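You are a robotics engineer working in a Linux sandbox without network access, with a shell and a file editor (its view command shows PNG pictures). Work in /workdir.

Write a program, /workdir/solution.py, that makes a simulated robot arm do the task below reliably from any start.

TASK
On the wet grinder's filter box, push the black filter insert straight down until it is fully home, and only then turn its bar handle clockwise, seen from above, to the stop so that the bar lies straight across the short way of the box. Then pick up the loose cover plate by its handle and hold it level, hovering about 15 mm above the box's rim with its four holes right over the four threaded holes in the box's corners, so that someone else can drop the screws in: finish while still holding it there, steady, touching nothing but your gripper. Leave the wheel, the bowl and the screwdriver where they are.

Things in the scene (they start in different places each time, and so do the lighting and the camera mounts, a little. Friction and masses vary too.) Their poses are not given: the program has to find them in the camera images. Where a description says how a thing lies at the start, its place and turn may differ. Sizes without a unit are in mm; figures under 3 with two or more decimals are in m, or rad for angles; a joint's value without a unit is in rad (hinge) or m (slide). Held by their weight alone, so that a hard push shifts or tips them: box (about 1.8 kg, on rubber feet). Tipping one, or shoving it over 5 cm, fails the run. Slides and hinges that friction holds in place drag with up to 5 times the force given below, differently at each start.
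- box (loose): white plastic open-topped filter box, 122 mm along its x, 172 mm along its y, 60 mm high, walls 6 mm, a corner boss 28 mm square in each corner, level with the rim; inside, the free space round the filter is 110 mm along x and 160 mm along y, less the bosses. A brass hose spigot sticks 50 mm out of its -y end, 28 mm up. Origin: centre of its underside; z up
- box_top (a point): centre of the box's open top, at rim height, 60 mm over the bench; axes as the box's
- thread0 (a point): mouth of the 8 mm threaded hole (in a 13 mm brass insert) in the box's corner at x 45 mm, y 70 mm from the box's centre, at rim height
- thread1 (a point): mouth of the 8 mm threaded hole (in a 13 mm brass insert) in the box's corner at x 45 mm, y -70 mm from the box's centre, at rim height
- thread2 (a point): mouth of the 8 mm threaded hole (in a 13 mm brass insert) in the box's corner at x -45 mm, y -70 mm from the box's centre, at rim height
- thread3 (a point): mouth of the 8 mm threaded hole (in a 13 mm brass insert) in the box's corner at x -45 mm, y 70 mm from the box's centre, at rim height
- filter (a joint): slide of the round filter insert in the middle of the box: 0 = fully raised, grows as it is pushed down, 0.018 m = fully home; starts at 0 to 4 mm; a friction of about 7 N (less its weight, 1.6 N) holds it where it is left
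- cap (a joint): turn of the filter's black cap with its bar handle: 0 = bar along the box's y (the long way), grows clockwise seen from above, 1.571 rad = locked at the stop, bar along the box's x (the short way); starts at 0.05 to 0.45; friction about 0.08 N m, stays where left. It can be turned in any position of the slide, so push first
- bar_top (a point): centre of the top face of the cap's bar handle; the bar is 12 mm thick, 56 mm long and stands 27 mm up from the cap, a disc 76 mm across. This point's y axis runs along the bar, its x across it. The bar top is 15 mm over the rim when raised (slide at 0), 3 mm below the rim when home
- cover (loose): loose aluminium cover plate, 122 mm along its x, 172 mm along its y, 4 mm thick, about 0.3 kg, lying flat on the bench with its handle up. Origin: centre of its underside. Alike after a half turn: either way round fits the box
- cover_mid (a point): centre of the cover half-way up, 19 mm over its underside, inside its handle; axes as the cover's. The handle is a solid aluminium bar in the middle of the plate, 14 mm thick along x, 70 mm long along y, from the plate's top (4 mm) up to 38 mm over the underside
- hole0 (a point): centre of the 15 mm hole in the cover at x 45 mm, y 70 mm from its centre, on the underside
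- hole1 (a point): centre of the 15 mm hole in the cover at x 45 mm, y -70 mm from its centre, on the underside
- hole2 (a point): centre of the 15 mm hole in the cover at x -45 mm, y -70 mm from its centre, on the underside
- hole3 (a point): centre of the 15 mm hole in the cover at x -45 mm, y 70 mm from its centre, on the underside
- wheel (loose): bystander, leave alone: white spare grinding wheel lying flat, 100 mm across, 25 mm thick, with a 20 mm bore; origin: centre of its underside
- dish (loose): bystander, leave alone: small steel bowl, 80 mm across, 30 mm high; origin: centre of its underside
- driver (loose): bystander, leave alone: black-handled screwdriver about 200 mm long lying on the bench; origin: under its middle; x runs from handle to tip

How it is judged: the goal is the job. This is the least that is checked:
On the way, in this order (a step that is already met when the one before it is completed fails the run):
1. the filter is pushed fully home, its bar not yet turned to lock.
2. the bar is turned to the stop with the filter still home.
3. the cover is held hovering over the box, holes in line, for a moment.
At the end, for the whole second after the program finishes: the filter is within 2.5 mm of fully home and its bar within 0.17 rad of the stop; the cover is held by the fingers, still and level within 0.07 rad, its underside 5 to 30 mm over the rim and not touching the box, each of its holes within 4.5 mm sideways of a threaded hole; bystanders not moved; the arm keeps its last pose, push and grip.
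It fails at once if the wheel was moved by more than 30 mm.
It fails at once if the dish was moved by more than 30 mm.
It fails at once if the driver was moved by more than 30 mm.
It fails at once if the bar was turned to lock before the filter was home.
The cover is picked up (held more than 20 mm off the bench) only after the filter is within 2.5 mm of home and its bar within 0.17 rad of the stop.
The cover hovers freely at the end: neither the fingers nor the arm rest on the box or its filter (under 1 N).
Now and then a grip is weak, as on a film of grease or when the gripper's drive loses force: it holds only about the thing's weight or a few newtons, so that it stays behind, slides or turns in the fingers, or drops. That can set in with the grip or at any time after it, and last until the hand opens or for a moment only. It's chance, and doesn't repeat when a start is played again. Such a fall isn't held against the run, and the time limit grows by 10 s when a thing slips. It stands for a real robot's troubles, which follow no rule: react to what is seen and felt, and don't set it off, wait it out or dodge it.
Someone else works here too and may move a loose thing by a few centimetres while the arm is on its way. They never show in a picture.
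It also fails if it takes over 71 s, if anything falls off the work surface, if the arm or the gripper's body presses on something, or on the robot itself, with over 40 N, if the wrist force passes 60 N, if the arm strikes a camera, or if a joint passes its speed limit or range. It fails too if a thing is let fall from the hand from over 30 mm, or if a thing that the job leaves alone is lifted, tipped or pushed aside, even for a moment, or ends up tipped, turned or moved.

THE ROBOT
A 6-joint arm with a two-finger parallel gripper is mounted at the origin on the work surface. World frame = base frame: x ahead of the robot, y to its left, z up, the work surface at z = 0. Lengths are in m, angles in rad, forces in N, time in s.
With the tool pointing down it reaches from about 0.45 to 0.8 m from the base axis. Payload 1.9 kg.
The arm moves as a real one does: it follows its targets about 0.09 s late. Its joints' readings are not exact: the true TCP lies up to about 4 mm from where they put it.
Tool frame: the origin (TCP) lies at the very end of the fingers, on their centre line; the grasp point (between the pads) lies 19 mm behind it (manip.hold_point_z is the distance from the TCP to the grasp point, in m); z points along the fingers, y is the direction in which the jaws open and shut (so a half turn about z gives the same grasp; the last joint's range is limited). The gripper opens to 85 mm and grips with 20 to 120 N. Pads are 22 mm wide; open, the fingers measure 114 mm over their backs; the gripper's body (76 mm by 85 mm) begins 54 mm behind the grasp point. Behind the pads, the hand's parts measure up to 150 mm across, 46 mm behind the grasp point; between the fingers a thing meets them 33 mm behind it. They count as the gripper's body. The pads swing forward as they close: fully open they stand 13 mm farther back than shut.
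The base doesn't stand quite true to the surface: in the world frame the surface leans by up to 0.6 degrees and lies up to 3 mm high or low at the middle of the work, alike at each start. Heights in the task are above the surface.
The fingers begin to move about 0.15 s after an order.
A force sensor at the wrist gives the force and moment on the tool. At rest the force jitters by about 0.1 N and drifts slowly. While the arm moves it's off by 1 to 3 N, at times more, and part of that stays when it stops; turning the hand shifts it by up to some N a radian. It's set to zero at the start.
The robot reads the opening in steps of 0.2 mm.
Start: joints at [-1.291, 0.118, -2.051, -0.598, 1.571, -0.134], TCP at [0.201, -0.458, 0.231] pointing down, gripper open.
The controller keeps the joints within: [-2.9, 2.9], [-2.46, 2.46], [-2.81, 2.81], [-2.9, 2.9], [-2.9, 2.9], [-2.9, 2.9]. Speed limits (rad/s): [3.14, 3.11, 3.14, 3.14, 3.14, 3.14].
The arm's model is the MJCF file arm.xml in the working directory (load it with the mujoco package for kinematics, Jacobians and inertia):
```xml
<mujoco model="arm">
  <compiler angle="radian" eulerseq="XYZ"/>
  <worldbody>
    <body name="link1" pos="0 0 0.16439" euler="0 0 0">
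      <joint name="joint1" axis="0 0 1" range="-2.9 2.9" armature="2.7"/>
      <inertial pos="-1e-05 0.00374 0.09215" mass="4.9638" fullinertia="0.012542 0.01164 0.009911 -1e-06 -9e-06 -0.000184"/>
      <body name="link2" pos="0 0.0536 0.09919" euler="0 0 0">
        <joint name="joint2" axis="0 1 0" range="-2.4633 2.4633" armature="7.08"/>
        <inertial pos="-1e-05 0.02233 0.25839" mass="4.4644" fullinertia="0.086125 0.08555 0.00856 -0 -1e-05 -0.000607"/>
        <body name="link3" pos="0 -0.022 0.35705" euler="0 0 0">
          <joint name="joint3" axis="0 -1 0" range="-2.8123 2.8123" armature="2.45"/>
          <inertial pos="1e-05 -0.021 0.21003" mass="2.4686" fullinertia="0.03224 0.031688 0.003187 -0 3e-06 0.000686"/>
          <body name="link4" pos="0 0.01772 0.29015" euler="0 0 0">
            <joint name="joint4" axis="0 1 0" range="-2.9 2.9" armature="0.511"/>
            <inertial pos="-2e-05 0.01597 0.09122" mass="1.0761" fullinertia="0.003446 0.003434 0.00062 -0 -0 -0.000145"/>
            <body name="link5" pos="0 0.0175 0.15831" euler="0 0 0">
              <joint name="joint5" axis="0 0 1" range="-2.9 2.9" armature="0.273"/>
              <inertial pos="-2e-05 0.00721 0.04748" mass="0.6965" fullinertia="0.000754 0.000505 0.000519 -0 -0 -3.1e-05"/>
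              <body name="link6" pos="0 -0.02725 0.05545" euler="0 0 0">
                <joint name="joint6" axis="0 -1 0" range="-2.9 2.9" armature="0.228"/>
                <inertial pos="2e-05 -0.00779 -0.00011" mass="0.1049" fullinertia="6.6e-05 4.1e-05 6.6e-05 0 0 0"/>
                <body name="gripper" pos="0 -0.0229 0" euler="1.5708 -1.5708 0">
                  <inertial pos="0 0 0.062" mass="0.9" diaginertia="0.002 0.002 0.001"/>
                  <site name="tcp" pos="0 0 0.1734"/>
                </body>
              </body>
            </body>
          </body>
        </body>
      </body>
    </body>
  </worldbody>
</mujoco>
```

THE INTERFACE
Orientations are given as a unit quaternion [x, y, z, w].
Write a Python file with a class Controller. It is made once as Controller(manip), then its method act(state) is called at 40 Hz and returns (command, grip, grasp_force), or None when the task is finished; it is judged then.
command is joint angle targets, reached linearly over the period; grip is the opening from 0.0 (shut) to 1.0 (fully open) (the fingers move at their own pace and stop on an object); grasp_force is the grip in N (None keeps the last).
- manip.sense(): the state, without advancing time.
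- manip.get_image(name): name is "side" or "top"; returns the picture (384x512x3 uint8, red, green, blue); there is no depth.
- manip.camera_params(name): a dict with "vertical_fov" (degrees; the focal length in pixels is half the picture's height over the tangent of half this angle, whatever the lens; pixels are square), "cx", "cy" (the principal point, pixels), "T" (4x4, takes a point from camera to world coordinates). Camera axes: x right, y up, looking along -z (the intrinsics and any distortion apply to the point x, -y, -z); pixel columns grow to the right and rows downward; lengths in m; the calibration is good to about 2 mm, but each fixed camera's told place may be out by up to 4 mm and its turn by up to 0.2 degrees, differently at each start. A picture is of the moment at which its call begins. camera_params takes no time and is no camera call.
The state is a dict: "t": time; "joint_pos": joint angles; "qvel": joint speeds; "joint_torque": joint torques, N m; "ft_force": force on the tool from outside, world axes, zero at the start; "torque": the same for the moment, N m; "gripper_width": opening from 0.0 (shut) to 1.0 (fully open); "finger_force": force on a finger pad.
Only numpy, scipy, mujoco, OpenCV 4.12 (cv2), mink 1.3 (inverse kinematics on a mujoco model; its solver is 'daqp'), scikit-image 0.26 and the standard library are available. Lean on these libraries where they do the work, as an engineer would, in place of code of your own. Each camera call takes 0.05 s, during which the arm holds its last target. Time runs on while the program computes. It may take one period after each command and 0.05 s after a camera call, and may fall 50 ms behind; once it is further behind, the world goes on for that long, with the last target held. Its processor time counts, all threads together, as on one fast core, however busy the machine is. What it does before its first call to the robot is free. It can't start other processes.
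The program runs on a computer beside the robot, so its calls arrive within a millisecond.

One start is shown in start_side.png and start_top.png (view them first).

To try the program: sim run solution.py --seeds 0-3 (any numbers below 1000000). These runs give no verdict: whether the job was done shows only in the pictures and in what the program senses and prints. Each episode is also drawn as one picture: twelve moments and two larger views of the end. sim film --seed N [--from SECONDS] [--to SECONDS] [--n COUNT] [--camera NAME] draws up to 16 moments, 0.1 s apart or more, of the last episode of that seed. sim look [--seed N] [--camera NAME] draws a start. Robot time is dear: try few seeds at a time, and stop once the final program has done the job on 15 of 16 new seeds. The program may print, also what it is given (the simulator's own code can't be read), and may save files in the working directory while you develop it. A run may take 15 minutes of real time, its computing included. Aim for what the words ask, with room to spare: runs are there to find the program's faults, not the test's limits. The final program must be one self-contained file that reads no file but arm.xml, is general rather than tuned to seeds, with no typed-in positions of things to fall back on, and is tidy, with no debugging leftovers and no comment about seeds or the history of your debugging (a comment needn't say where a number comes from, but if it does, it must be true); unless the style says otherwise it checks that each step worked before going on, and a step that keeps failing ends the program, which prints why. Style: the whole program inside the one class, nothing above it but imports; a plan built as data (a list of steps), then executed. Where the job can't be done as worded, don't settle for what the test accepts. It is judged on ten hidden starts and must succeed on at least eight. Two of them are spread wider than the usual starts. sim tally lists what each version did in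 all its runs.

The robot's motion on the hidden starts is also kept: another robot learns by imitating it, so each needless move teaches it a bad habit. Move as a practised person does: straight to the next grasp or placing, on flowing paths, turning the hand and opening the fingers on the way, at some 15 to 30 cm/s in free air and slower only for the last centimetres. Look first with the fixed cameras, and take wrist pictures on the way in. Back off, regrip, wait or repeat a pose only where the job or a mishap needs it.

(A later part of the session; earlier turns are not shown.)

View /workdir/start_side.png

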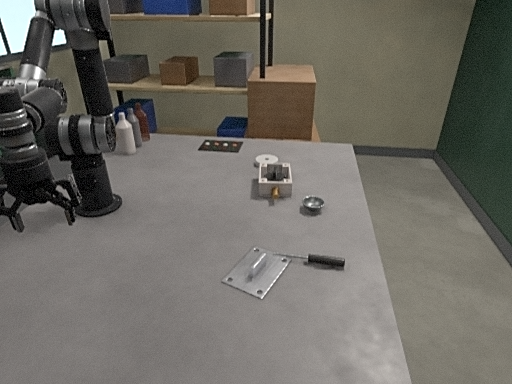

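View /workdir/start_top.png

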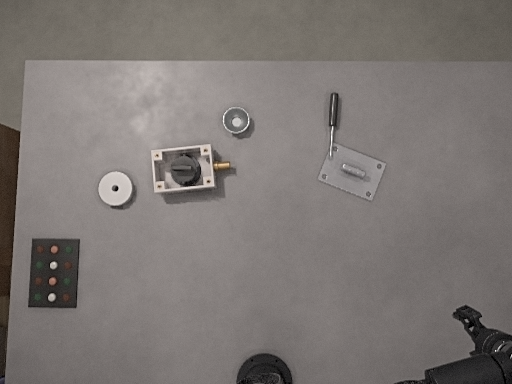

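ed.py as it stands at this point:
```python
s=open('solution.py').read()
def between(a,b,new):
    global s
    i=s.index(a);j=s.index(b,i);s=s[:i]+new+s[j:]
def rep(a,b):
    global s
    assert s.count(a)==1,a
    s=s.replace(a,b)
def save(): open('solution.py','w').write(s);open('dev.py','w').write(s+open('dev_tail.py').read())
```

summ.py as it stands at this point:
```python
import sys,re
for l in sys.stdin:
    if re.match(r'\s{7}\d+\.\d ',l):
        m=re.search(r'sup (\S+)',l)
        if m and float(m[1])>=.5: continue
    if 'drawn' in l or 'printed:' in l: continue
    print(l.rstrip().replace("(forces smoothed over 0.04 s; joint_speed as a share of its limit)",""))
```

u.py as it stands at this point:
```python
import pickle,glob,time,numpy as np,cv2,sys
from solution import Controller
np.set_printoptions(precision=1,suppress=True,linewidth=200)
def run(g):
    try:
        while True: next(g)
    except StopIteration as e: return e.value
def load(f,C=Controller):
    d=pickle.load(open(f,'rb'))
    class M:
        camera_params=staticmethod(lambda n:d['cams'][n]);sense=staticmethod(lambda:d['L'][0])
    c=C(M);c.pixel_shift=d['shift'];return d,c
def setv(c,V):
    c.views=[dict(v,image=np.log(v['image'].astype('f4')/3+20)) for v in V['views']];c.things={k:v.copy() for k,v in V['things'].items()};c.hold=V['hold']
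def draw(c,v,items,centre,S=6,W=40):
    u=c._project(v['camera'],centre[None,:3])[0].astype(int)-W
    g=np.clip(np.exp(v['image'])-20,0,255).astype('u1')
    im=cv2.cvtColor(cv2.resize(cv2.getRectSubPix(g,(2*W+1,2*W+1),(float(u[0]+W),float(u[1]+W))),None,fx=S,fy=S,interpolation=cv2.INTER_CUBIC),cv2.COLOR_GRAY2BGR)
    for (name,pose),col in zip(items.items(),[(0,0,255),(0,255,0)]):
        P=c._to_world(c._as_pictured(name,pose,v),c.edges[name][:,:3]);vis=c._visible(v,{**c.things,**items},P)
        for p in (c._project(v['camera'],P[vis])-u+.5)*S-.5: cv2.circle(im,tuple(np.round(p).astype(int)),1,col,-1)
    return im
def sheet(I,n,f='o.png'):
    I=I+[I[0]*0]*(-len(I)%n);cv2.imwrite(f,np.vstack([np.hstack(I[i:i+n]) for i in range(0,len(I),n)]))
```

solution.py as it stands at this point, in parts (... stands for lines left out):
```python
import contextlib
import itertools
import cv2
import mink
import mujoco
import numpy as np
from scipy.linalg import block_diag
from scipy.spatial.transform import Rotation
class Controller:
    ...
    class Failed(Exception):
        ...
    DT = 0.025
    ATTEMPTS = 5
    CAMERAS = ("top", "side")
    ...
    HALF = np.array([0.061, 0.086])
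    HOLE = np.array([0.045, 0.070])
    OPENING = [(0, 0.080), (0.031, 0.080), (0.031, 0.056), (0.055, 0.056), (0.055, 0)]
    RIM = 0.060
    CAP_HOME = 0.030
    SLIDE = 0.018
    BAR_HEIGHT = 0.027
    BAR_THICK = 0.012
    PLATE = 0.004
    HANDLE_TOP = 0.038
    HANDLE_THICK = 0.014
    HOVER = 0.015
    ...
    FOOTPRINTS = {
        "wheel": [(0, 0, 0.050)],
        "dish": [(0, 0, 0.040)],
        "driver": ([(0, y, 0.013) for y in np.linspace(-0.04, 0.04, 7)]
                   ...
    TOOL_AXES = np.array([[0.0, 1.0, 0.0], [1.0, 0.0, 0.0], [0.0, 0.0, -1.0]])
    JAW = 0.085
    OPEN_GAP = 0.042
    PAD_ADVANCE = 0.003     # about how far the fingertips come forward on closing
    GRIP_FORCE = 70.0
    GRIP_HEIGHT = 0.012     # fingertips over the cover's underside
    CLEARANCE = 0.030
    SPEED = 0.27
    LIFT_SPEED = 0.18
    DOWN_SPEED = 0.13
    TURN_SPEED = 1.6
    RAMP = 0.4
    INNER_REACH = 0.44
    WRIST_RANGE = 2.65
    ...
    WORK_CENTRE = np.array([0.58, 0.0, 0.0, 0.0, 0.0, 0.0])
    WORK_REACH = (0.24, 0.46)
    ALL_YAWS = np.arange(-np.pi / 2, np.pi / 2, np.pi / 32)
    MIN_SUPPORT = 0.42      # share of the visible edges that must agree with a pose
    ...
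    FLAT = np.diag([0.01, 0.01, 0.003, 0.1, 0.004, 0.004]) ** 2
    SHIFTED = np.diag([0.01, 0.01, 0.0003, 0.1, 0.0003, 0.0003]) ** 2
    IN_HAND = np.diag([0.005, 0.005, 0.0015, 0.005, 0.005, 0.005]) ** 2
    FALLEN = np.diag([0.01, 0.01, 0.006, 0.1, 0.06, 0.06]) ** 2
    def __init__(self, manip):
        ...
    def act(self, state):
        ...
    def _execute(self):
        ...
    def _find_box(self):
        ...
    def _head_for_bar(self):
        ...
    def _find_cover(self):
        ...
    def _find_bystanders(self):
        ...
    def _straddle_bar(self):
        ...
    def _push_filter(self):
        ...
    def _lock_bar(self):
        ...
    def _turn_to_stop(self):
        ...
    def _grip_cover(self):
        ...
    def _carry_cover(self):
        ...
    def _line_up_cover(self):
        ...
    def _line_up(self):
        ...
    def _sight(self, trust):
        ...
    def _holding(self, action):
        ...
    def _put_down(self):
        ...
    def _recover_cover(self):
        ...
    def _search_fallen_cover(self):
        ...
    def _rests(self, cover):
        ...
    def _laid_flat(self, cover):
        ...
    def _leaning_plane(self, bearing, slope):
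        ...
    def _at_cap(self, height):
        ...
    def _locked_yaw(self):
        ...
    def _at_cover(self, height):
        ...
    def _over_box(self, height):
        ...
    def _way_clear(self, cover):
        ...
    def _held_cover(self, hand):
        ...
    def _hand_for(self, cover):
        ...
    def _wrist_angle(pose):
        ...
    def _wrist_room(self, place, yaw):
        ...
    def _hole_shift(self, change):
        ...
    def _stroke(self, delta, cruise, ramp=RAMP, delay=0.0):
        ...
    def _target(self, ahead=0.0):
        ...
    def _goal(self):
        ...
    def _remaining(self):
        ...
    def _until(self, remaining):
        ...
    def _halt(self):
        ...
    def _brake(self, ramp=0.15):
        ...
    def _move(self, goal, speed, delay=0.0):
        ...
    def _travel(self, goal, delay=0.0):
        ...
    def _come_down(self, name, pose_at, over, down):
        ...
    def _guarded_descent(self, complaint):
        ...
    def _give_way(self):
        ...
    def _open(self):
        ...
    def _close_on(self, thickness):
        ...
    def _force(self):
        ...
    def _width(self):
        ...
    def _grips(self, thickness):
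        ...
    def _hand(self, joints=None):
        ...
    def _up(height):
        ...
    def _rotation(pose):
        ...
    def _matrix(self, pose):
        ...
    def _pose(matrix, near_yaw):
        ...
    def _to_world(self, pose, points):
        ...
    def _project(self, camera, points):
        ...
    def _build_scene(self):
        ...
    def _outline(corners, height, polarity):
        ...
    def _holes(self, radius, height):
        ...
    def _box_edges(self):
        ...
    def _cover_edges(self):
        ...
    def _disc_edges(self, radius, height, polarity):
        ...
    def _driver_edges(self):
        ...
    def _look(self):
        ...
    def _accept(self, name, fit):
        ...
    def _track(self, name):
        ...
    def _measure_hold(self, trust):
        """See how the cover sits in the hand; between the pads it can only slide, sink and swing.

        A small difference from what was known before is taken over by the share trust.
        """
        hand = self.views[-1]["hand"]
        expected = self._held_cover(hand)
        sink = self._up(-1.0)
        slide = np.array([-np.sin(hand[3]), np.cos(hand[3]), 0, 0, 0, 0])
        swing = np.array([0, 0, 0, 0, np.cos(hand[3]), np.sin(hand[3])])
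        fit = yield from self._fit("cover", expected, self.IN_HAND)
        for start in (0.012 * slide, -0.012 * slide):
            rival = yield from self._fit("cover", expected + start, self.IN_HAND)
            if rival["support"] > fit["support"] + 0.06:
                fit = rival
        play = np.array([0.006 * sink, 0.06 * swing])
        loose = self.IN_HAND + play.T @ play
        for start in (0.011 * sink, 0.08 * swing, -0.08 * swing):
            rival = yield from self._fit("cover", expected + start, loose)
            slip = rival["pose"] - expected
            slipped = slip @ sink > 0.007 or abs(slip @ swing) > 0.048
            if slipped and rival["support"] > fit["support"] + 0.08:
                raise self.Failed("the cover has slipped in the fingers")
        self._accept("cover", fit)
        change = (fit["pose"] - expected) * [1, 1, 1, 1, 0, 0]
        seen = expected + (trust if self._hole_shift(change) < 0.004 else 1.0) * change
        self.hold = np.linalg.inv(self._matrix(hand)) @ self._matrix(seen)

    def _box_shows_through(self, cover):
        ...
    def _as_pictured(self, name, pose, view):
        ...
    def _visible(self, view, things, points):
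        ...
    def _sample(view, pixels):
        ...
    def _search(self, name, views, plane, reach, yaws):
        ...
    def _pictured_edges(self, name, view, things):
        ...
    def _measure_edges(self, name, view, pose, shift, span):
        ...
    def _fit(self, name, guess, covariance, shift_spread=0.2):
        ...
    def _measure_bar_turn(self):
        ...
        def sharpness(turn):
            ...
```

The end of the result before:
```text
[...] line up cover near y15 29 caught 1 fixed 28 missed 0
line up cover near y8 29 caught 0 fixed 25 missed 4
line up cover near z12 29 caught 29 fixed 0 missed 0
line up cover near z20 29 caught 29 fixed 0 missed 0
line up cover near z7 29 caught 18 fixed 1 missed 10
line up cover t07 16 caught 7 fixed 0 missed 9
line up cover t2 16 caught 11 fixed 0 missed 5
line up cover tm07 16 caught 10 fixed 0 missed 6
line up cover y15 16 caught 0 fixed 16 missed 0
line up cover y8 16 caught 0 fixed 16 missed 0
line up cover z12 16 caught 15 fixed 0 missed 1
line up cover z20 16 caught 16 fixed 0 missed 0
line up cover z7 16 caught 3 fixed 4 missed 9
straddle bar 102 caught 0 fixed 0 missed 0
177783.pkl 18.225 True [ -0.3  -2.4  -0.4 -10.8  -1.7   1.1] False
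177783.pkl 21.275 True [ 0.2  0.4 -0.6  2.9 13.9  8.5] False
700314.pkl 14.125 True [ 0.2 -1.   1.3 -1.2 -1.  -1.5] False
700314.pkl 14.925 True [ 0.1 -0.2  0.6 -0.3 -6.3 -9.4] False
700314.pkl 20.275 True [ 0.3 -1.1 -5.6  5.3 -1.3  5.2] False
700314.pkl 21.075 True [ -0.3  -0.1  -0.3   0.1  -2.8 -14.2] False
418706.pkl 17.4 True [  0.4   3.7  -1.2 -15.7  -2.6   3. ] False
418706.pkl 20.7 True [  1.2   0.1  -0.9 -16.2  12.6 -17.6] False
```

```bash
cd /workdir; python - <<'E'
from ed import *
rep('(0.011 * sink, 0.08 * swing, -0.08 * swing)','(0.011 * sink, 0.08 * swing, -0.08 * swing, 0.2 * swing, -0.2 * swing)')
save()
E
python t7.py data/r_* old/r_17992265* old/r_17992269* old/r_17992262* | grep "FALSE\| t2"; awk 'length>100{print NR": "length}' solution.py; python -m pyflakes solution.py 2>&1 | head -3; sed -n '/def _recover_cover/,/def _leaning_plane/p;/# -* vision$/,$p' solution.py
```

```text
line up cover near t2 38 caught 35 fixed 0 missed 3
line up cover t2 25 caught 21 fixed 0 missed 4
    def _recover_cover(self):
        """Find the cover again, where it was put down or wherever it has come to rest."""
        last = self.things["cover"]
        if self._rests(last):
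            self.things["cover"] = self._laid_flat(last)
            yield from self._look()
            with contextlib.suppress(self.Failed):
                yield from self._track("cover")
                if not self._box_shows_through(self.things["cover"]):
                    return
        yield from self._until(-0.5)
        yield from self._look()
        fit = yield from self._search_fallen_cover()
        if fit["support"] < self.MIN_SUPPORT:
            # The arm may be hiding it: draw back for the next look.
            here = self._goal()
            near = self.INNER_REACH * here[:2] / np.linalg.norm(here[:2])
            self._travel(np.r_[near, 0.25, here[3], 0, 0])
            yield from self._until(0.0)
        self._accept("cover", fit)
        pose = fit["pose"]
        yield from self._look()
        flat = yield from self._fit("cover", self._laid_flat(pose), self.FLAT)
        tilted = yield from self._fit("cover", pose, self.FALLEN)
        fit = tilted if tilted["support"] > flat["support"] + 0.06 else flat
        self._accept("cover", fit)
        if self._hole_shift(fit["pose"] - pose) > 0.004:
            raise self.Failed("the cover is still sliding")

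    def _search_fallen_cover(self):
        """The best fit of the cover on the bench or on the box, or else leaning against the rim."""
        box, last = self.things["box"], self.things["cover"]
        bearing = np.arctan2(last[1] - box[1], last[0] - box[0])
        flat = [np.r_[last[:2], box[2] + height, 0, 0, 0] for height in (0.0, self.RIM)]
        leaning = [self._leaning_plane(bearing + turn, slope)
                   for turn in (-0.8, -0.4, 0.0, 0.4, 0.8) for slope in (0.25, 0.45, 0.65)]
        best = {"support": 0.0}
        for planes, reach in ((flat, (0.2, 0.2)), (leaning, (0.09, 0.09))):
            for plane in planes:
                pose = yield from self._search("cover", self.views, plane, reach, self.ALL_YAWS)
                for _ in range(3):
                    fit = yield from self._fit("cover", pose, self.FALLEN)
                    pose = fit["pose"]
                if (fit["support"] > best["support"] and self._rests(pose)
                        and not self._box_shows_through(pose)):
                    best = fit
            if best["support"] > 0.47:
                break
        return best

    def _rests(self, cover):
        """Whether a cover at this pose has its lowest point on the bench or on the rim."""
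        lowest = self._to_world(cover, self.edges["cover"][:, :3] * [1, 1, 0])[:, 2].min()
        return np.abs(lowest - self.things["box"][2] - [0.0, self.RIM]).min() < 0.009

    def _laid_flat(self, cover):
        bench = self.things["box"][2]
        height = min(bench, bench + self.RIM, key=lambda level: abs(level - cover[2]))
        return np.r_[cover[:2], height, cover[3], 0, 0]

    def _leaning_plane(self, bearing, slope):
    # ------------------------------------------------------------------ vision

    def _look(self):
        """Take both pictures. The strokes run ahead around each to make up for the held target."""
        self.views = []
        for camera in self.CAMERAS:
            self.pace = 2
            yield
            joints = np.array(self.manip.sense()["joint_pos"])
            grey = self.manip.get_image(camera).mean(2, dtype=np.float32)
            self.views.append({"camera": camera, "joints": joints, "hand": self._hand(joints),
                               "image": np.log(grey + 20)})
            self.pace = 2
            yield

    def _accept(self, name, fit):
        if fit["support"] < self.MIN_SUPPORT:
            raise self.Failed(f"the {name} isn't seen")
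        self.things[name] = fit["pose"]

    def _track(self, name):
        """Update a resting thing's pose from the latest pictures; it may have been moved."""
        last = self.things[name]
        stayed = yield from self._fit(name, last, self.SHIFTED)
        guess = yield from self._search(name, self.views, last, (0.075, 0.075),
                                        last[3] + np.arange(-0.56, 0.57, 0.08))
        moved = yield from self._fit(name, guess, self.SHIFTED)
        gain = moved["support"] - stayed["support"]
        if name == "box" and np.linalg.norm((self.things["cover"] - last)[:2]) < 0.12:
            # A box under the cover shows little: the earlier sight stands unless it clearly moved.
            if gain > 0.08 and self._hole_shift(moved["pose"] - last) > 0.009:
                self._accept(name, moved)
        else:
            self._accept(name, moved if gain > 0.03 else stayed)

    def _measure_hold(self, trust):
        """See how the cover sits in the hand; between the pads it can only slide, sink and swing.

        A small difference from what was known before is taken over by the share trust.
        """
        hand = self.views[-1]["hand"]
        expected = self._held_cover(hand)
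        sink = self._up(-1.0)
        slide = np.array([-np.sin(hand[3]), np.cos(hand[3]), 0, 0, 0, 0])
        swing = np.array([0, 0, 0, 0, np.cos(hand[3]), np.sin(hand[3])])
        fit = yield from self._fit("cover", expected, self.IN_HAND)
        for start in (0.012 * slide, -0.012 * slide):
            rival = yield from self._fit("cover", expected + start, self.IN_HAND)
            if rival["support"] > fit["support"] + 0.06:
                fit = rival
        play = np.array([0.006 * sink, 0.06 * swing])
        loose = self.IN_HAND + play.T @ play
        for start in (0.011 * sink, 0.08 * swing, -0.08 * swing, 0.2 * swing, -0.2 * swing):
            rival = yield from self._fit("cover", expected + start, loose)
            slip = rival["pose"] - expected
            slipped = slip @ sink > 0.007 or abs(slip @ swing) > 0.048
            if slipped and rival["support"] > fit["support"] + 0.08:
                raise self.Failed("the cover has slipped in the fingers")
        self._accept("cover", fit)
        change = (fit["pose"] - expected) * [1, 1, 1, 1, 0, 0]
        seen = expected + (trust if self._hole_shift(change) < 0.004 else 1.0) * change
        self.hold = np.linalg.inv(self._matrix(hand)) @ self._matrix(seen)

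    def _box_shows_through(self, cover):
        """Whether the box's opening is seen where a cover at this pose would hide it."""
        box, edges = self.things["box"], self._outline(self.OPENING, self.RIM, 1)
        middle = self._to_world(box, edges[:, :3])
        left = np.cross([0, 0, 1], edges[:, 3:6])
        left *= 0.003 / np.linalg.norm(left, axis=1, keepdims=True)
        sides = self._to_world(box, [edges[:, :3] + left, edges[:, :3] - left])
        shown = []
        for view in self.views:
            hidden = (self._visible(view, {"box": box}, middle)
                      & ~self._visible(view, {"box": box, "cover": cover}, middle))
            rim, well = self._sample(view, self._project(view["camera"], sides))
            shown.extend((rim - well)[hidden] > 0.1)
        return len(shown) >= 8 and np.mean(shown) > 0.5

    def _as_pictured(self, name, pose, view):
        """A held cover moves on between pictures; its pose is meant at the last of them."""
        if name == "cover" and self.hold is not None:
            return pose + view["hand"] - self.views[-1]["hand"]
        return pose

    def _visible(self, view, things, points):
        """Which points a picture shows, with the things placed as given."""
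        model, data = self.scene, self.scene_data
        data.qpos[:] = view["joints"]
        data.mocap_pos[:] = [0.0, 0.0, -1.0]
        for name in things.keys() & {"box", "cover"}:
            index, pose = model.body(name).mocapid[0], things[name]
            data.mocap_pos[index] = self._as_pictured(name, pose, view)[:3]
            data.mocap_quat[index] = np.roll(self._rotation(pose).as_quat(), 1)
        mujoco.mj_kinematics(model, data)
        eye = self.cameras[view["camera"]]["T"][:3, 3].copy()
        length = np.linalg.norm(points - eye, axis=1)
        rays = (points - eye) / length[:, None]
        geom, hit = np.zeros(len(rays), np.int32), np.zeros(len(rays))
        mujoco.mj_multiRay(model, data, eye, rays.ravel(), None, True, -1, geom, hit, None,
                           len(rays), 10.0)
        return (hit < 0) | (hit > length - 0.003)

    @staticmethod
    def _sample(view, pixels):
        return cv2.remap(view["image"], pixels.astype(np.float32), None, cv2.INTER_CUBIC,
                         borderMode=cv2.BORDER_REPLICATE)

    def _search(self, name, views, plane, reach, yaws):
        """Slide the thing's top face about in a plane; return the pose that matches best."""
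        cell, margin = 0.003, 36
        edges = self.edges[name]
        face = edges[:, 2].max()
        edges = edges[edges[:, 2] == face]
        plane = plane * [1, 1, 1, 0, 1, 1]
        xs, ys = (cell * np.arange(-n, n + 1) for n in (round(r / cell) + margin for r in reach))
        grid = self._to_world(plane, np.stack(np.broadcast_arrays(xs, ys[:, None], face), -1))
        others = {other: pose for other, pose in self.things.items() if other != name}

        # Two channels of edge direction with its sign, and two without (the angle doubled).
        field = 0.0
        for view in views:
            flat = self._sample(view, self._project(view["camera"], grid))
            gy, gx = np.gradient(cv2.GaussianBlur(flat, (0, 0), 0.6))
            coarse = grid[1::3, 1::3]
            shown = self._visible(view, others, coarse.reshape(-1, 3)).reshape(coarse.shape[:2])
            shown = cv2.erode(cv2.resize(shown.astype(np.float32), flat.shape[::-1]), None)
            slope = shown * (gx + 1j * gy) / np.sqrt(gx ** 2 + gy ** 2 + 0.03 ** 2)
            field = field + np.stack([slope, slope ** 2], -1).astype(np.complex64).view(np.float32)
        yield

        half = edges[:, 3] + 1j * edges[:, 4]
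        points = edges[:, 0] + 1j * edges[:, 1] + np.linspace(-0.85, 0.85, 7)[:, None] * half
        signed = edges[:, 6]
        best_score, best = -np.inf, None
        for i, yaw in enumerate(yaws):
            turn = np.exp(1j * yaw)
            normal = 1j * half * turn / np.abs(half)
            value = np.abs(half)[:, None] * np.c_[normal * signed, normal ** 2 * (1 - signed)]
            spot = np.round(points * turn / cell) + margin * (1 + 1j)
            template = np.zeros((2 * margin + 1, 2 * margin + 1, 2), np.complex64)
            np.add.at(template, (spot.imag.astype(int), spot.real.astype(int)), value)
            scores = cv2.matchTemplate(field, template.view(np.float32), cv2.TM_CCORR)
            _, score, _, (col, row) = cv2.minMaxLoc(scores)
            if score > best_score:
                origin = self._to_world(plane, [xs[col + margin], ys[row + margin], 0.0])
                best_score, best = score, np.r_[origin, yaw, plane[4:]]
            if (i + 1) % max(1, 200000 // flat.size) == 0:
                yield
        return best

    def _pictured_edges(self, name, view, things):
        """The edge pieces a picture shows, and their middles, half lengths and normals in it."""
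        camera, edges = view["camera"], self.edges[name].copy()
        pose = self._as_pictured(name, things[name], view)
        edges = edges[self._visible(view, things, self._to_world(pose, edges[:, :3]))]
        if name == "cover":
            # Where the plate's thin side faces the camera, the edge is seen part way down it.
            eye = self._rotation(pose).inv().apply(self.cameras[camera]["T"][:3, 3] - pose[:3])
            edges[np.cross(eye - edges[:, :3], edges[:, 3:6])[:, 2] > 0, 2] -= 0.6 * self.PLATE
        pixel = self._project(camera, self._to_world(pose, edges[:, :3]))
        half = self._project(camera, self._to_world(pose, edges[:, :3] + edges[:, 3:6])) - pixel
        normal = np.c_[half[:, 1], -half[:, 0]] / np.linalg.norm(half, axis=1, keepdims=True)
        return edges, pixel, half, normal

    def _measure_edges(self, name, view, pose, shift, span):
        """How far each clear edge piece lies, in pixels, from where the pose puts it."""
        camera, things = view["camera"], {**self.things, name: pose}
        edges, pixel, half, normal = self._pictured_edges(name, view, things)
        pose = self._as_pictured(name, pose, view)
        # Leave out pieces that run close beside an edge of another thing.
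        for other in things.keys() - {name}:
            _, their_pixel, _, their_normal = self._pictured_edges(other, view, things)
            apart = their_pixel - pixel[:, None]
            mistakable = ((np.abs(np.einsum("nmi,ni->nm", apart, normal)) < 3.0)
                          & (np.linalg.norm(apart, axis=2) < 4.5)
                          & (np.abs(normal @ their_normal.T) > 0.8)).any(1)
            edges, pixel, half, normal = (a[~mistakable] for a in (edges, pixel, half, normal))
        if len(edges) == 0:
            return np.zeros((0, 6)), np.zeros((0, 2)), np.zeros(0), np.zeros(0)

        step = 0.25
        across = np.arange(-span - 1, span + 1.01, step)
        along = np.linspace(-0.8, 0.8, 5)
        spots = (pixel[:, None, None] + shift + along[:, None, None] * half[:, None, None]
                 + across[:, None] * normal[:, None, None])
        profile = self._sample(view, spots.reshape(len(edges), -1, 2))
        profile = profile.reshape(len(edges), len(along), -1).mean(1)
        rise = profile[:, 6:] - profile[:, :-6]
        rise = np.where(edges[:, 6:] > 0, np.maximum(rise, 0), np.abs(rise))
        across = across[3:-3]
        is_peak = (rise[:, 1:-1] >= rise[:, :-2]) & (rise[:, 1:-1] > rise[:, 2:])
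        merit = is_peak * rise[:, 1:-1] * np.exp(-0.5 * (across[1:-1] / (0.6 * span)) ** 2)
        row, peak = np.arange(len(edges)), merit.argmax(1) + 1
        before, top, after = rise[row, peak - 1], rise[row, peak], rise[row, peak + 1]
        offset = across[peak] + step * np.clip(
            0.5 * (after - before) / np.maximum(2 * top - before - after, 1e-9), -1, 1)
        strength = (merit.max(1) > 0) * top ** 2 / (top ** 2 + 0.08 ** 2)

        nudged = [self._project(camera, self._to_world(pose + 1e-5 * unit, edges[:, :3]))
                  for unit in np.eye(6)]
        jacobian = np.einsum("kni,ni->nk", (np.array(nudged) - pixel) / 1e-5, normal)
        return jacobian, normal, offset, strength

    def _fit(self, name, guess, covariance, shift_spread=0.2):
        """Fit the thing's edges to the latest pictures, starting from a guess at its pose.

        Each picture may also be off by a pixel shift of about shift_spread.
        """
        prior = np.r_[guess, np.zeros(4)]
        stiffness = np.linalg.inv(block_diag(covariance, shift_spread ** 2 * np.eye(4)))
        x = prior.copy()
        for span in (3.0, 2.0, 1.5, 1.5):
            parts = []
            for view, at in zip(self.views, (6, 8)):
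                jacobian, normal, offset, strength = self._measure_edges(
                    name, view, x[:6], x[at:at + 2], span)
                rows = np.c_[jacobian, np.zeros((len(offset), 4))]
                rows[:, at:at + 2] = normal
                parts.append((rows, offset, strength))
            rows, offset, strength = (np.concatenate(part) for part in zip(*parts))
            change = np.zeros(10)
            for scale in span * np.array([1.0, 0.6, 0.4, 0.4]):
                agree = strength / (1 + ((offset - rows @ change) / scale) ** 2)
                weighted = rows.T * agree / 0.8 ** 2
                change = np.linalg.solve(weighted @ rows + stiffness,
                                         weighted @ offset + stiffness @ (prior - x))
            x += change
        yield
        return {"pose": x[:6], "shifts": x[6:].reshape(2, 2),
                "support": agree.sum() / max(len(agree), 30)}

    def _measure_bar_turn(self):
        """The cap's turn: the one along which the bar's picture is most sharply striped."""
        along, across = np.meshgrid(np.linspace(-0.024, 0.024, 17), np.linspace(-0.012, 0.012, 17))
        top = self.CAP_HOME + self.SLIDE + self.BAR_HEIGHT - 0.002
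        points = np.stack(np.broadcast_arrays(across, along, top), -1)

        def sharpness(turn):
            world = self._to_world(self.things["box"] - [0, 0, 0, turn, 0, 0], points)
            profiles = [self._sample(view, self._project(view["camera"], world)).mean(1)
                        for view in self.views]
            return np.sum(np.diff(profiles) ** 2)

        return max(np.arange(0.05, 0.46, 0.025), key=sharpness)
```

```bash
cd /workdir; sim run solution.py --seeds 1000-1007 | tee f1.txt | python summ.py; grep drawn f1.txt
```

```text
seed 1000: ran (19.65 s)
  peaks : {'wrist_N': 26.45, 'joint_speed': 0.56}; upsets: ['cover was moved 30 mm at 9.0 s']
    12.0 s: 'carry cover' failed: the grip on the cover gave way
    Holding the cover 15 mm over the rim, holes within 0.3 mm as the cameras see it.
seed 1001: ran (18.57 s)
  peaks : {'wrist_N': 26.31, 'joint_speed': 0.47}; upsets: ['cover was moved 31 mm at 2.0 s']
    Holding the cover 15 mm over the rim, holes within 1.0 mm as the cameras see it.
seed 1002: ran (16.67 s)
  peaks : {'wrist_N': 24.12, 'joint_speed': 0.35}
    Holding the cover 14 mm over the rim, holes within 1.7 mm as the cameras see it.
seed 1003: ran (16.05 s)
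  peaks : {'wrist_N': 25.99, 'joint_speed': 0.57}; upsets: ['cover was moved 34 mm at 2.0 s']
    Holding the cover 15 mm over the rim, holes within 0.8 mm as the cameras see it.
seed 1004: ran (17.0 s)
  peaks : {'wrist_N': 23.82, 'joint_speed': 0.62}; upsets: ['cover was moved 32 mm at 2.4 s']
    Holding the cover 15 mm over the rim, holes within 0.4 mm as the cameras see it.
seed 1005: ran (18.37 s)
  peaks : {'wrist_N': 27.33, 'joint_speed': 0.35}
    Holding the cover 14 mm over the rim, holes within 1.6 mm as the cameras see it.
seed 1006: ran (16.15 s)
  peaks : {'wrist_N': 26.59, 'joint_speed': 0.53}; upsets: ['cover was moved 27 mm at 9.2 s']
    Holding the cover 15 mm over the rim, holes within 0.6 mm as the cameras see it.
seed 1007: ran (15.87 s)
  peaks : {'wrist_N': 26.45, 'joint_speed': 0.49}; upsets: ['cover was moved 19 mm at 9.0 s']
    Holding the cover 15 mm over the rim, holes within 0.7 mm as the cameras see it.
8 run
seed 1000 drawn, picture: /workdir/pics/film_68_1000.png
seed 1001 drawn, picture: /workdir/pics/film_68_1001.png
seed 1002 drawn, picture: /workdir/pics/film_68_1002.png
seed 1003 drawn, picture: /workdir/pics/film_68_1003.png
seed 1004 drawn, picture: /workdir/pics/film_68_1004.png
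seed 1005 drawn, picture: /workdir/pics/film_68_1005.png
seed 1006 drawn, picture: /workdir/pics/film_68_1006.png
seed 1007 drawn, picture: /workdir/pics/film_68_1007.png
```

```bash
cd /workdir; sim run solution.py --seeds 1008-1015 | tee f2.txt | python summ.py; sim tally | tail -2; python - <<'E'
import cv2,glob,numpy as np
I=[]
for s in range(1000,1016):
    a=cv2.imread(glob.glob(f'pics/film_*_{s}.png')[0]);t=a[675+70:675+330,90:490];b=a[675+110:675+370,780:1080]
    r=np.hstack([t,b]).copy();cv2.putText(r,str(s),(3,20),0,.7,(0,255,255),2);I.append(r)
I+= [I[0]*0]*2
cv2.imwrite('o.png',np.vstack([np.hstack(I[i:i+3]) for i in range(0,18,3)]))
E
```

View /workdir/o.png

View /workdir/pics/film_68_1000.png

```text
seed 1008: ran (17.92 s)
  peaks : {'wrist_N': 26.11, 'joint_speed': 0.41}; upsets: ['cover was moved 19 mm at 1.7 s']
    Holding the cover 15 mm over the rim, holes within 0.3 mm as the cameras see it.
seed 1009: ran (18.15 s)
  peaks : {'wrist_N': 25.28, 'joint_speed': 0.49}; upsets: ['cover was moved 32 mm at 10.8 s']
    Holding the cover 15 mm over the rim, holes within 0.5 mm as the cameras see it.
seed 1010: ran (15.92 s)
  peaks : {'wrist_N': 26.2, 'joint_speed': 0.48}
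    Holding the cover 15 mm over the rim, holes within 0.2 mm as the cameras see it.
seed 1011: ran (19.32 s)
  peaks : {'wrist_N': 25.09, 'joint_speed': 0.53}; upsets: ['cover was moved 32 mm at 9.2 s']
    11.8 s: 'carry cover' failed: the grip on the cover gave way
    Holding the cover 15 mm over the rim, holes within 0.4 mm as the cameras see it.
seed 1012: ran (17.2 s)
  peaks : {'wrist_N': 23.7, 'joint_speed': 0.35}
    Holding the cover 15 mm over the rim, holes within 1.0 mm as the cameras see it.
seed 1013: ran (17.07 s)
  peaks : {'wrist_N': 27.56, 'joint_speed': 0.35}; upsets: ['cover was moved 30 mm at 2.6 s']
    Holding the cover 14 mm over the rim, holes within 0.4 mm as the cameras see it.
seed 1014: ran (20.52 s)
  peaks : {'wrist_N': 26.84, 'joint_speed': 0.51}
    14.5 s: 'carry cover' failed: the grip on the cover gave way
    Holding the cover 15 mm over the rim, holes within 1.6 mm as the cameras see it.
seed 1015: ran (16.25 s)
  peaks : {'wrist_N': 24.35, 'joint_speed': 0.35}; upsets: ['cover was moved 29 mm at 9.6 s']
    Holding the cover 15 mm over the rim, holes within 0.4 mm as the cameras see it.
8 run
version 11, dev.py: 8 runs, on seeds 200-207; peak wrist force 26 N, highest fall 0 mm, largest shift of a thing to be left alone 0 mm
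version 12, solution.py as it stands: 16 runs, on seeds 1000-1015; peak wrist force 28 N, highest fall 0 mm, largest shift of a thing to be left alone 0 mm
```

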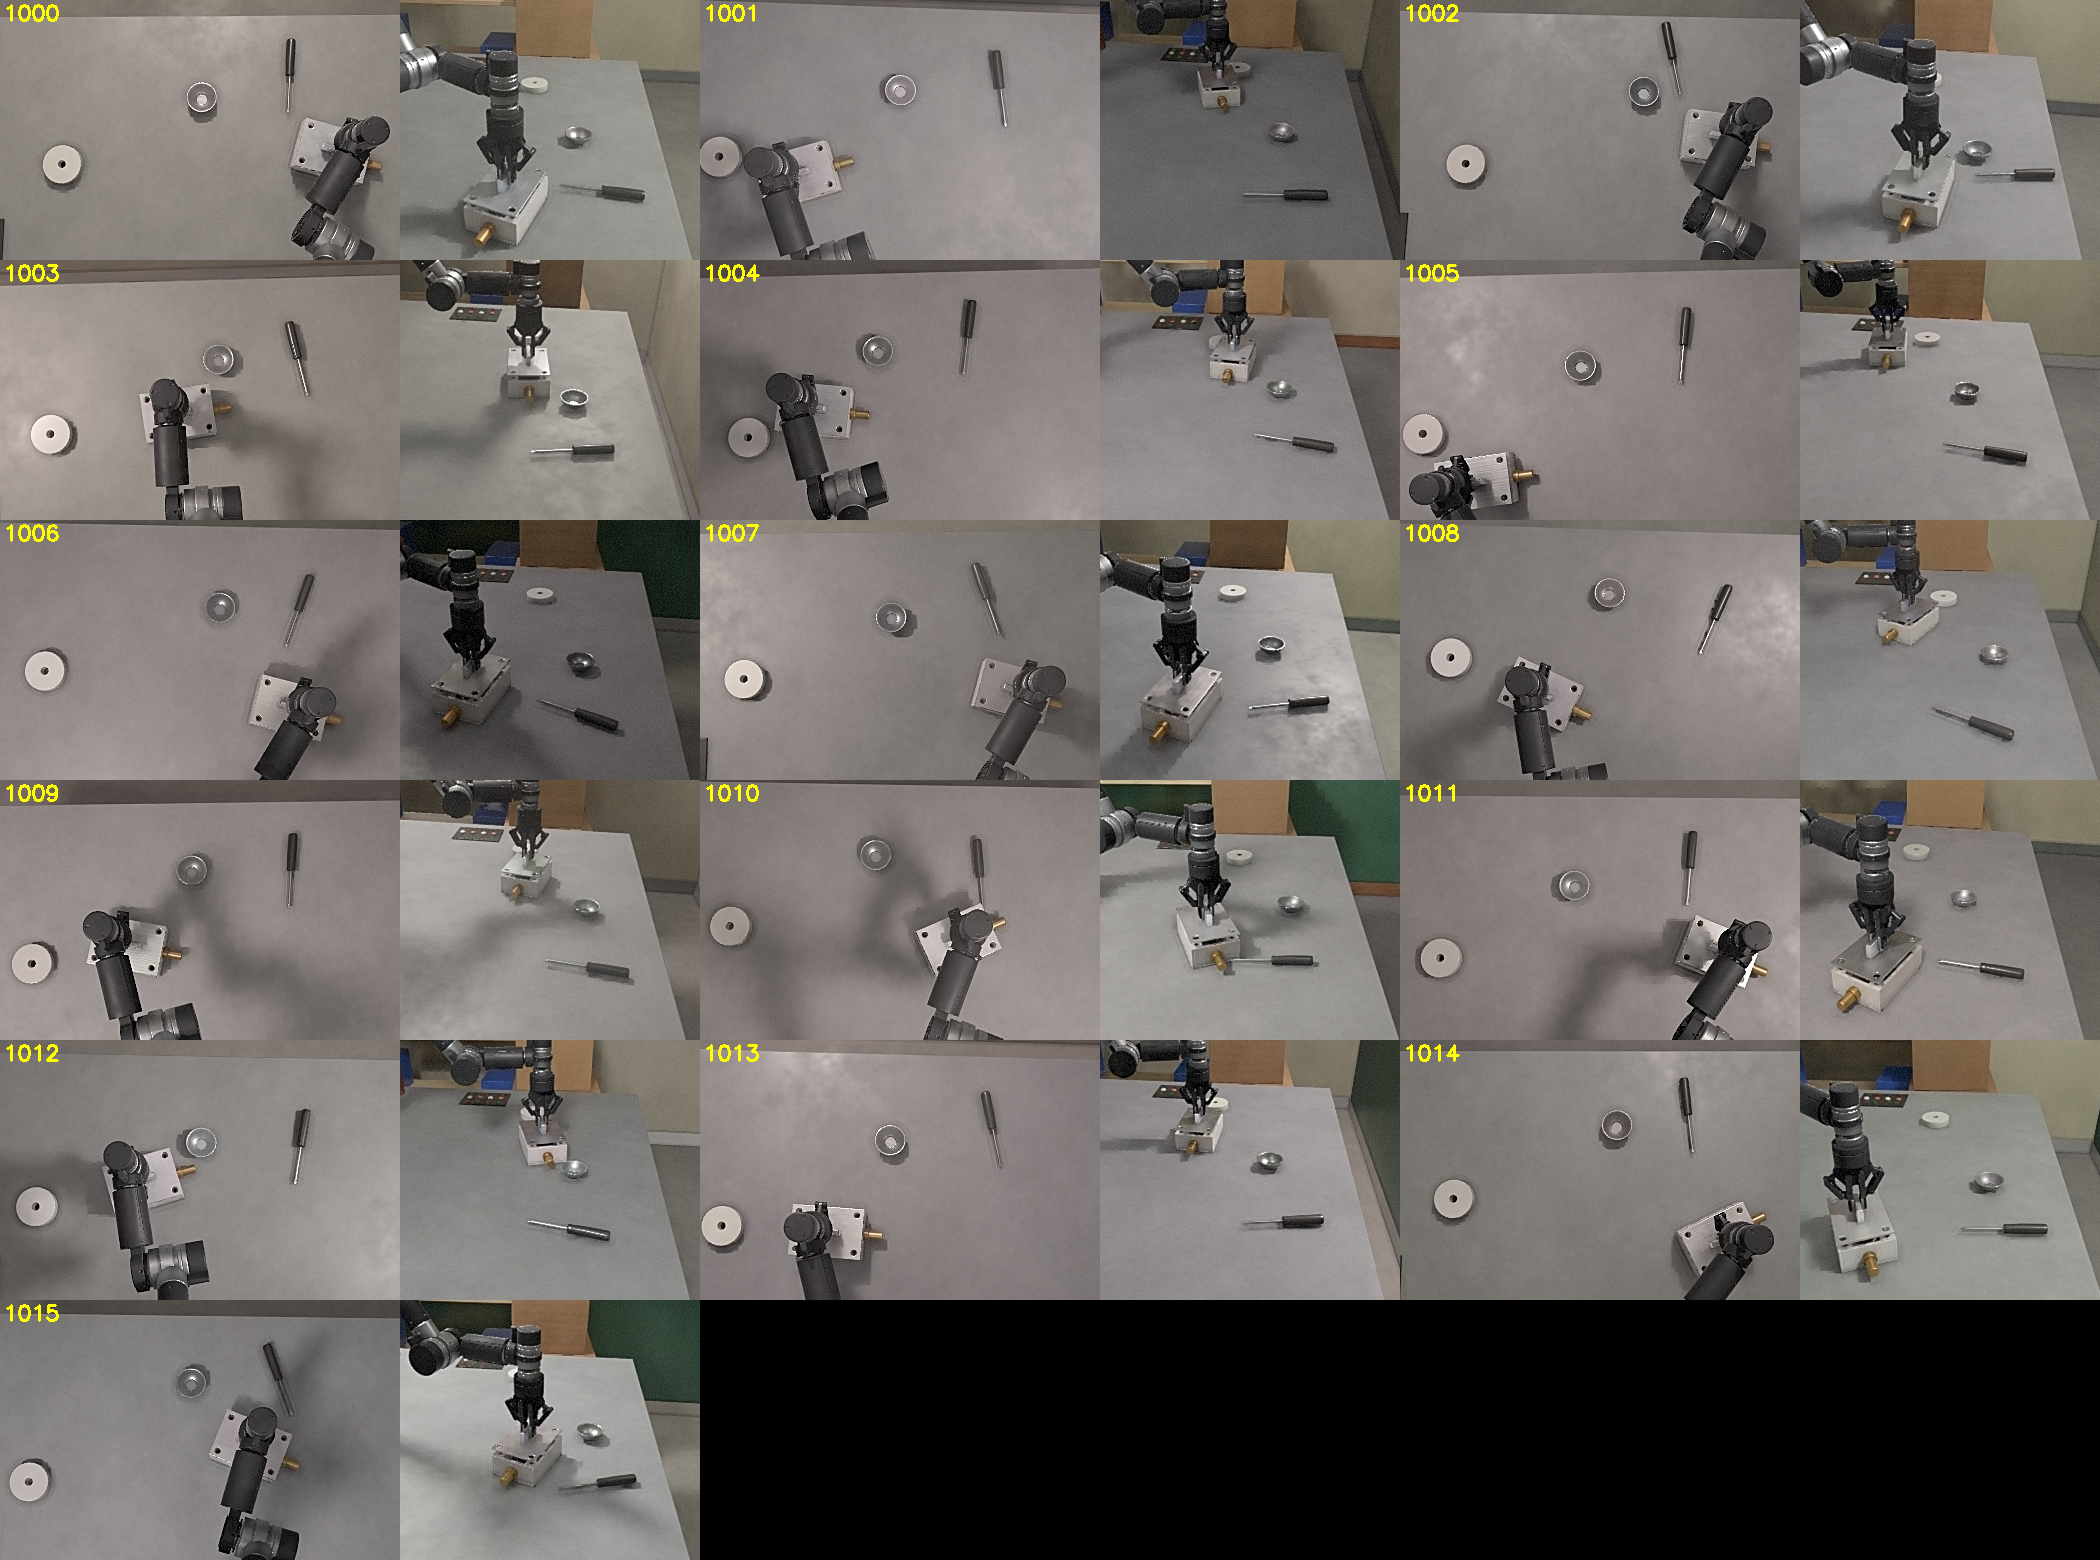

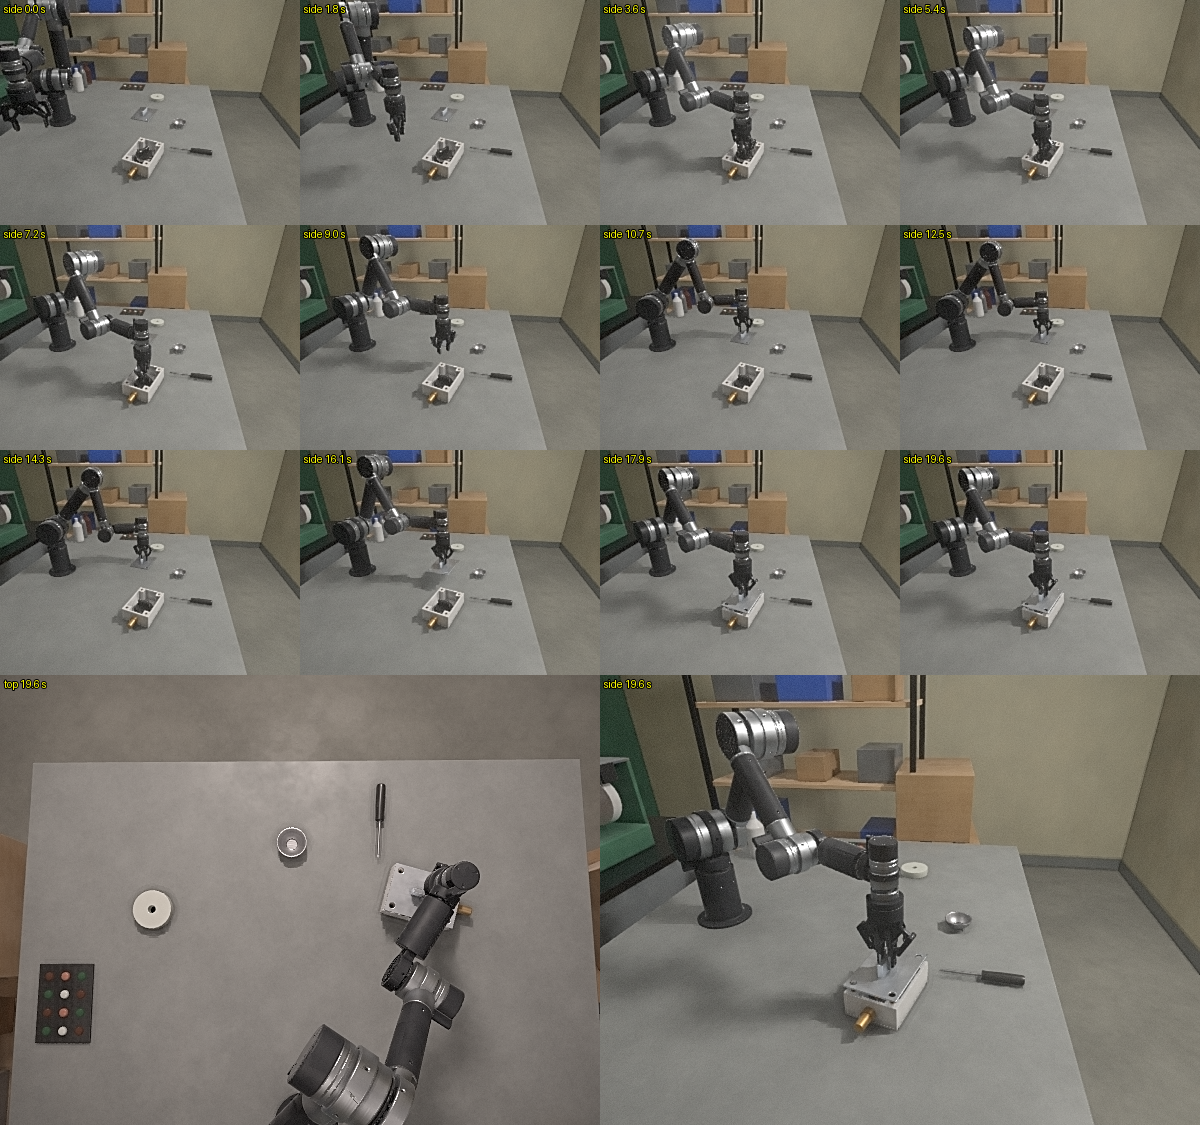

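```bash
cd /workdir; python - <<'E'
from u import *
for f in sorted(glob.glob('data/r_*')):
    d=pickle.load(open(f,'rb'));L=[l for l in d['L'] if l['tag']=='push filter home'];F=np.array([l['ft_force'][2] for l in L]);z=np.array([l['hand'][2] for l in L]);F-=F[0]
    T=[l for l in d['L'] if l['tag']=='turn bar to lock'];b=[V for V in d['V'] if V['tag']=='grip cover'][0]['things']['box']
    print('travel %.1f drag %.1f peak %.0f | bar-stop %.3f'%((z[np.argmax(F>4)]-z.min())*1e3,np.median(F[F>4]),F.max(),(T[-1]['hand'][3]-b[3]+np.pi/2+.5)%np.pi-.5))
E
mkdir -p /tmp/scratch; for f in *; do case $f in solution.py|arm.xml|start_*|pics) ;; *) mv $f /tmp/scratch/;; esac; done; ls; head -12 solution.py; grep -in "seed\|debug" solution.py; sim tally | tail -1
```

```text
travel 16.8 drag 10.6 peak 23 | bar-stop -0.005
travel 14.7 drag 11.3 peak 25 | bar-stop -0.008
travel 14.4 drag 11.0 peak 25 | bar-stop -0.017
travel 14.8 drag 11.1 peak 24 | bar-stop -0.004
travel 15.2 drag 11.3 peak 24 | bar-stop -0.003
travel 14.5 drag 11.3 peak 26 | bar-stop -0.013
travel 14.9 drag 10.9 peak 25 | bar-stop -0.009
travel 14.3 drag 10.9 peak 23 | bar-stop -0.017
arm.xml
pics
solution.py
start_side.png
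start_top.png
import contextlib
import itertools

import cv2
import mink
import mujoco
import numpy as np
from scipy.linalg import block_diag
from scipy.spatial.transform import Rotation


class Controller:
version 12, solution.py as it stands: 16 runs, on seeds 1000-1015; peak wrist force 28 N, highest fall 0 mm, largest shift of a thing to be left alone 0 mm
```

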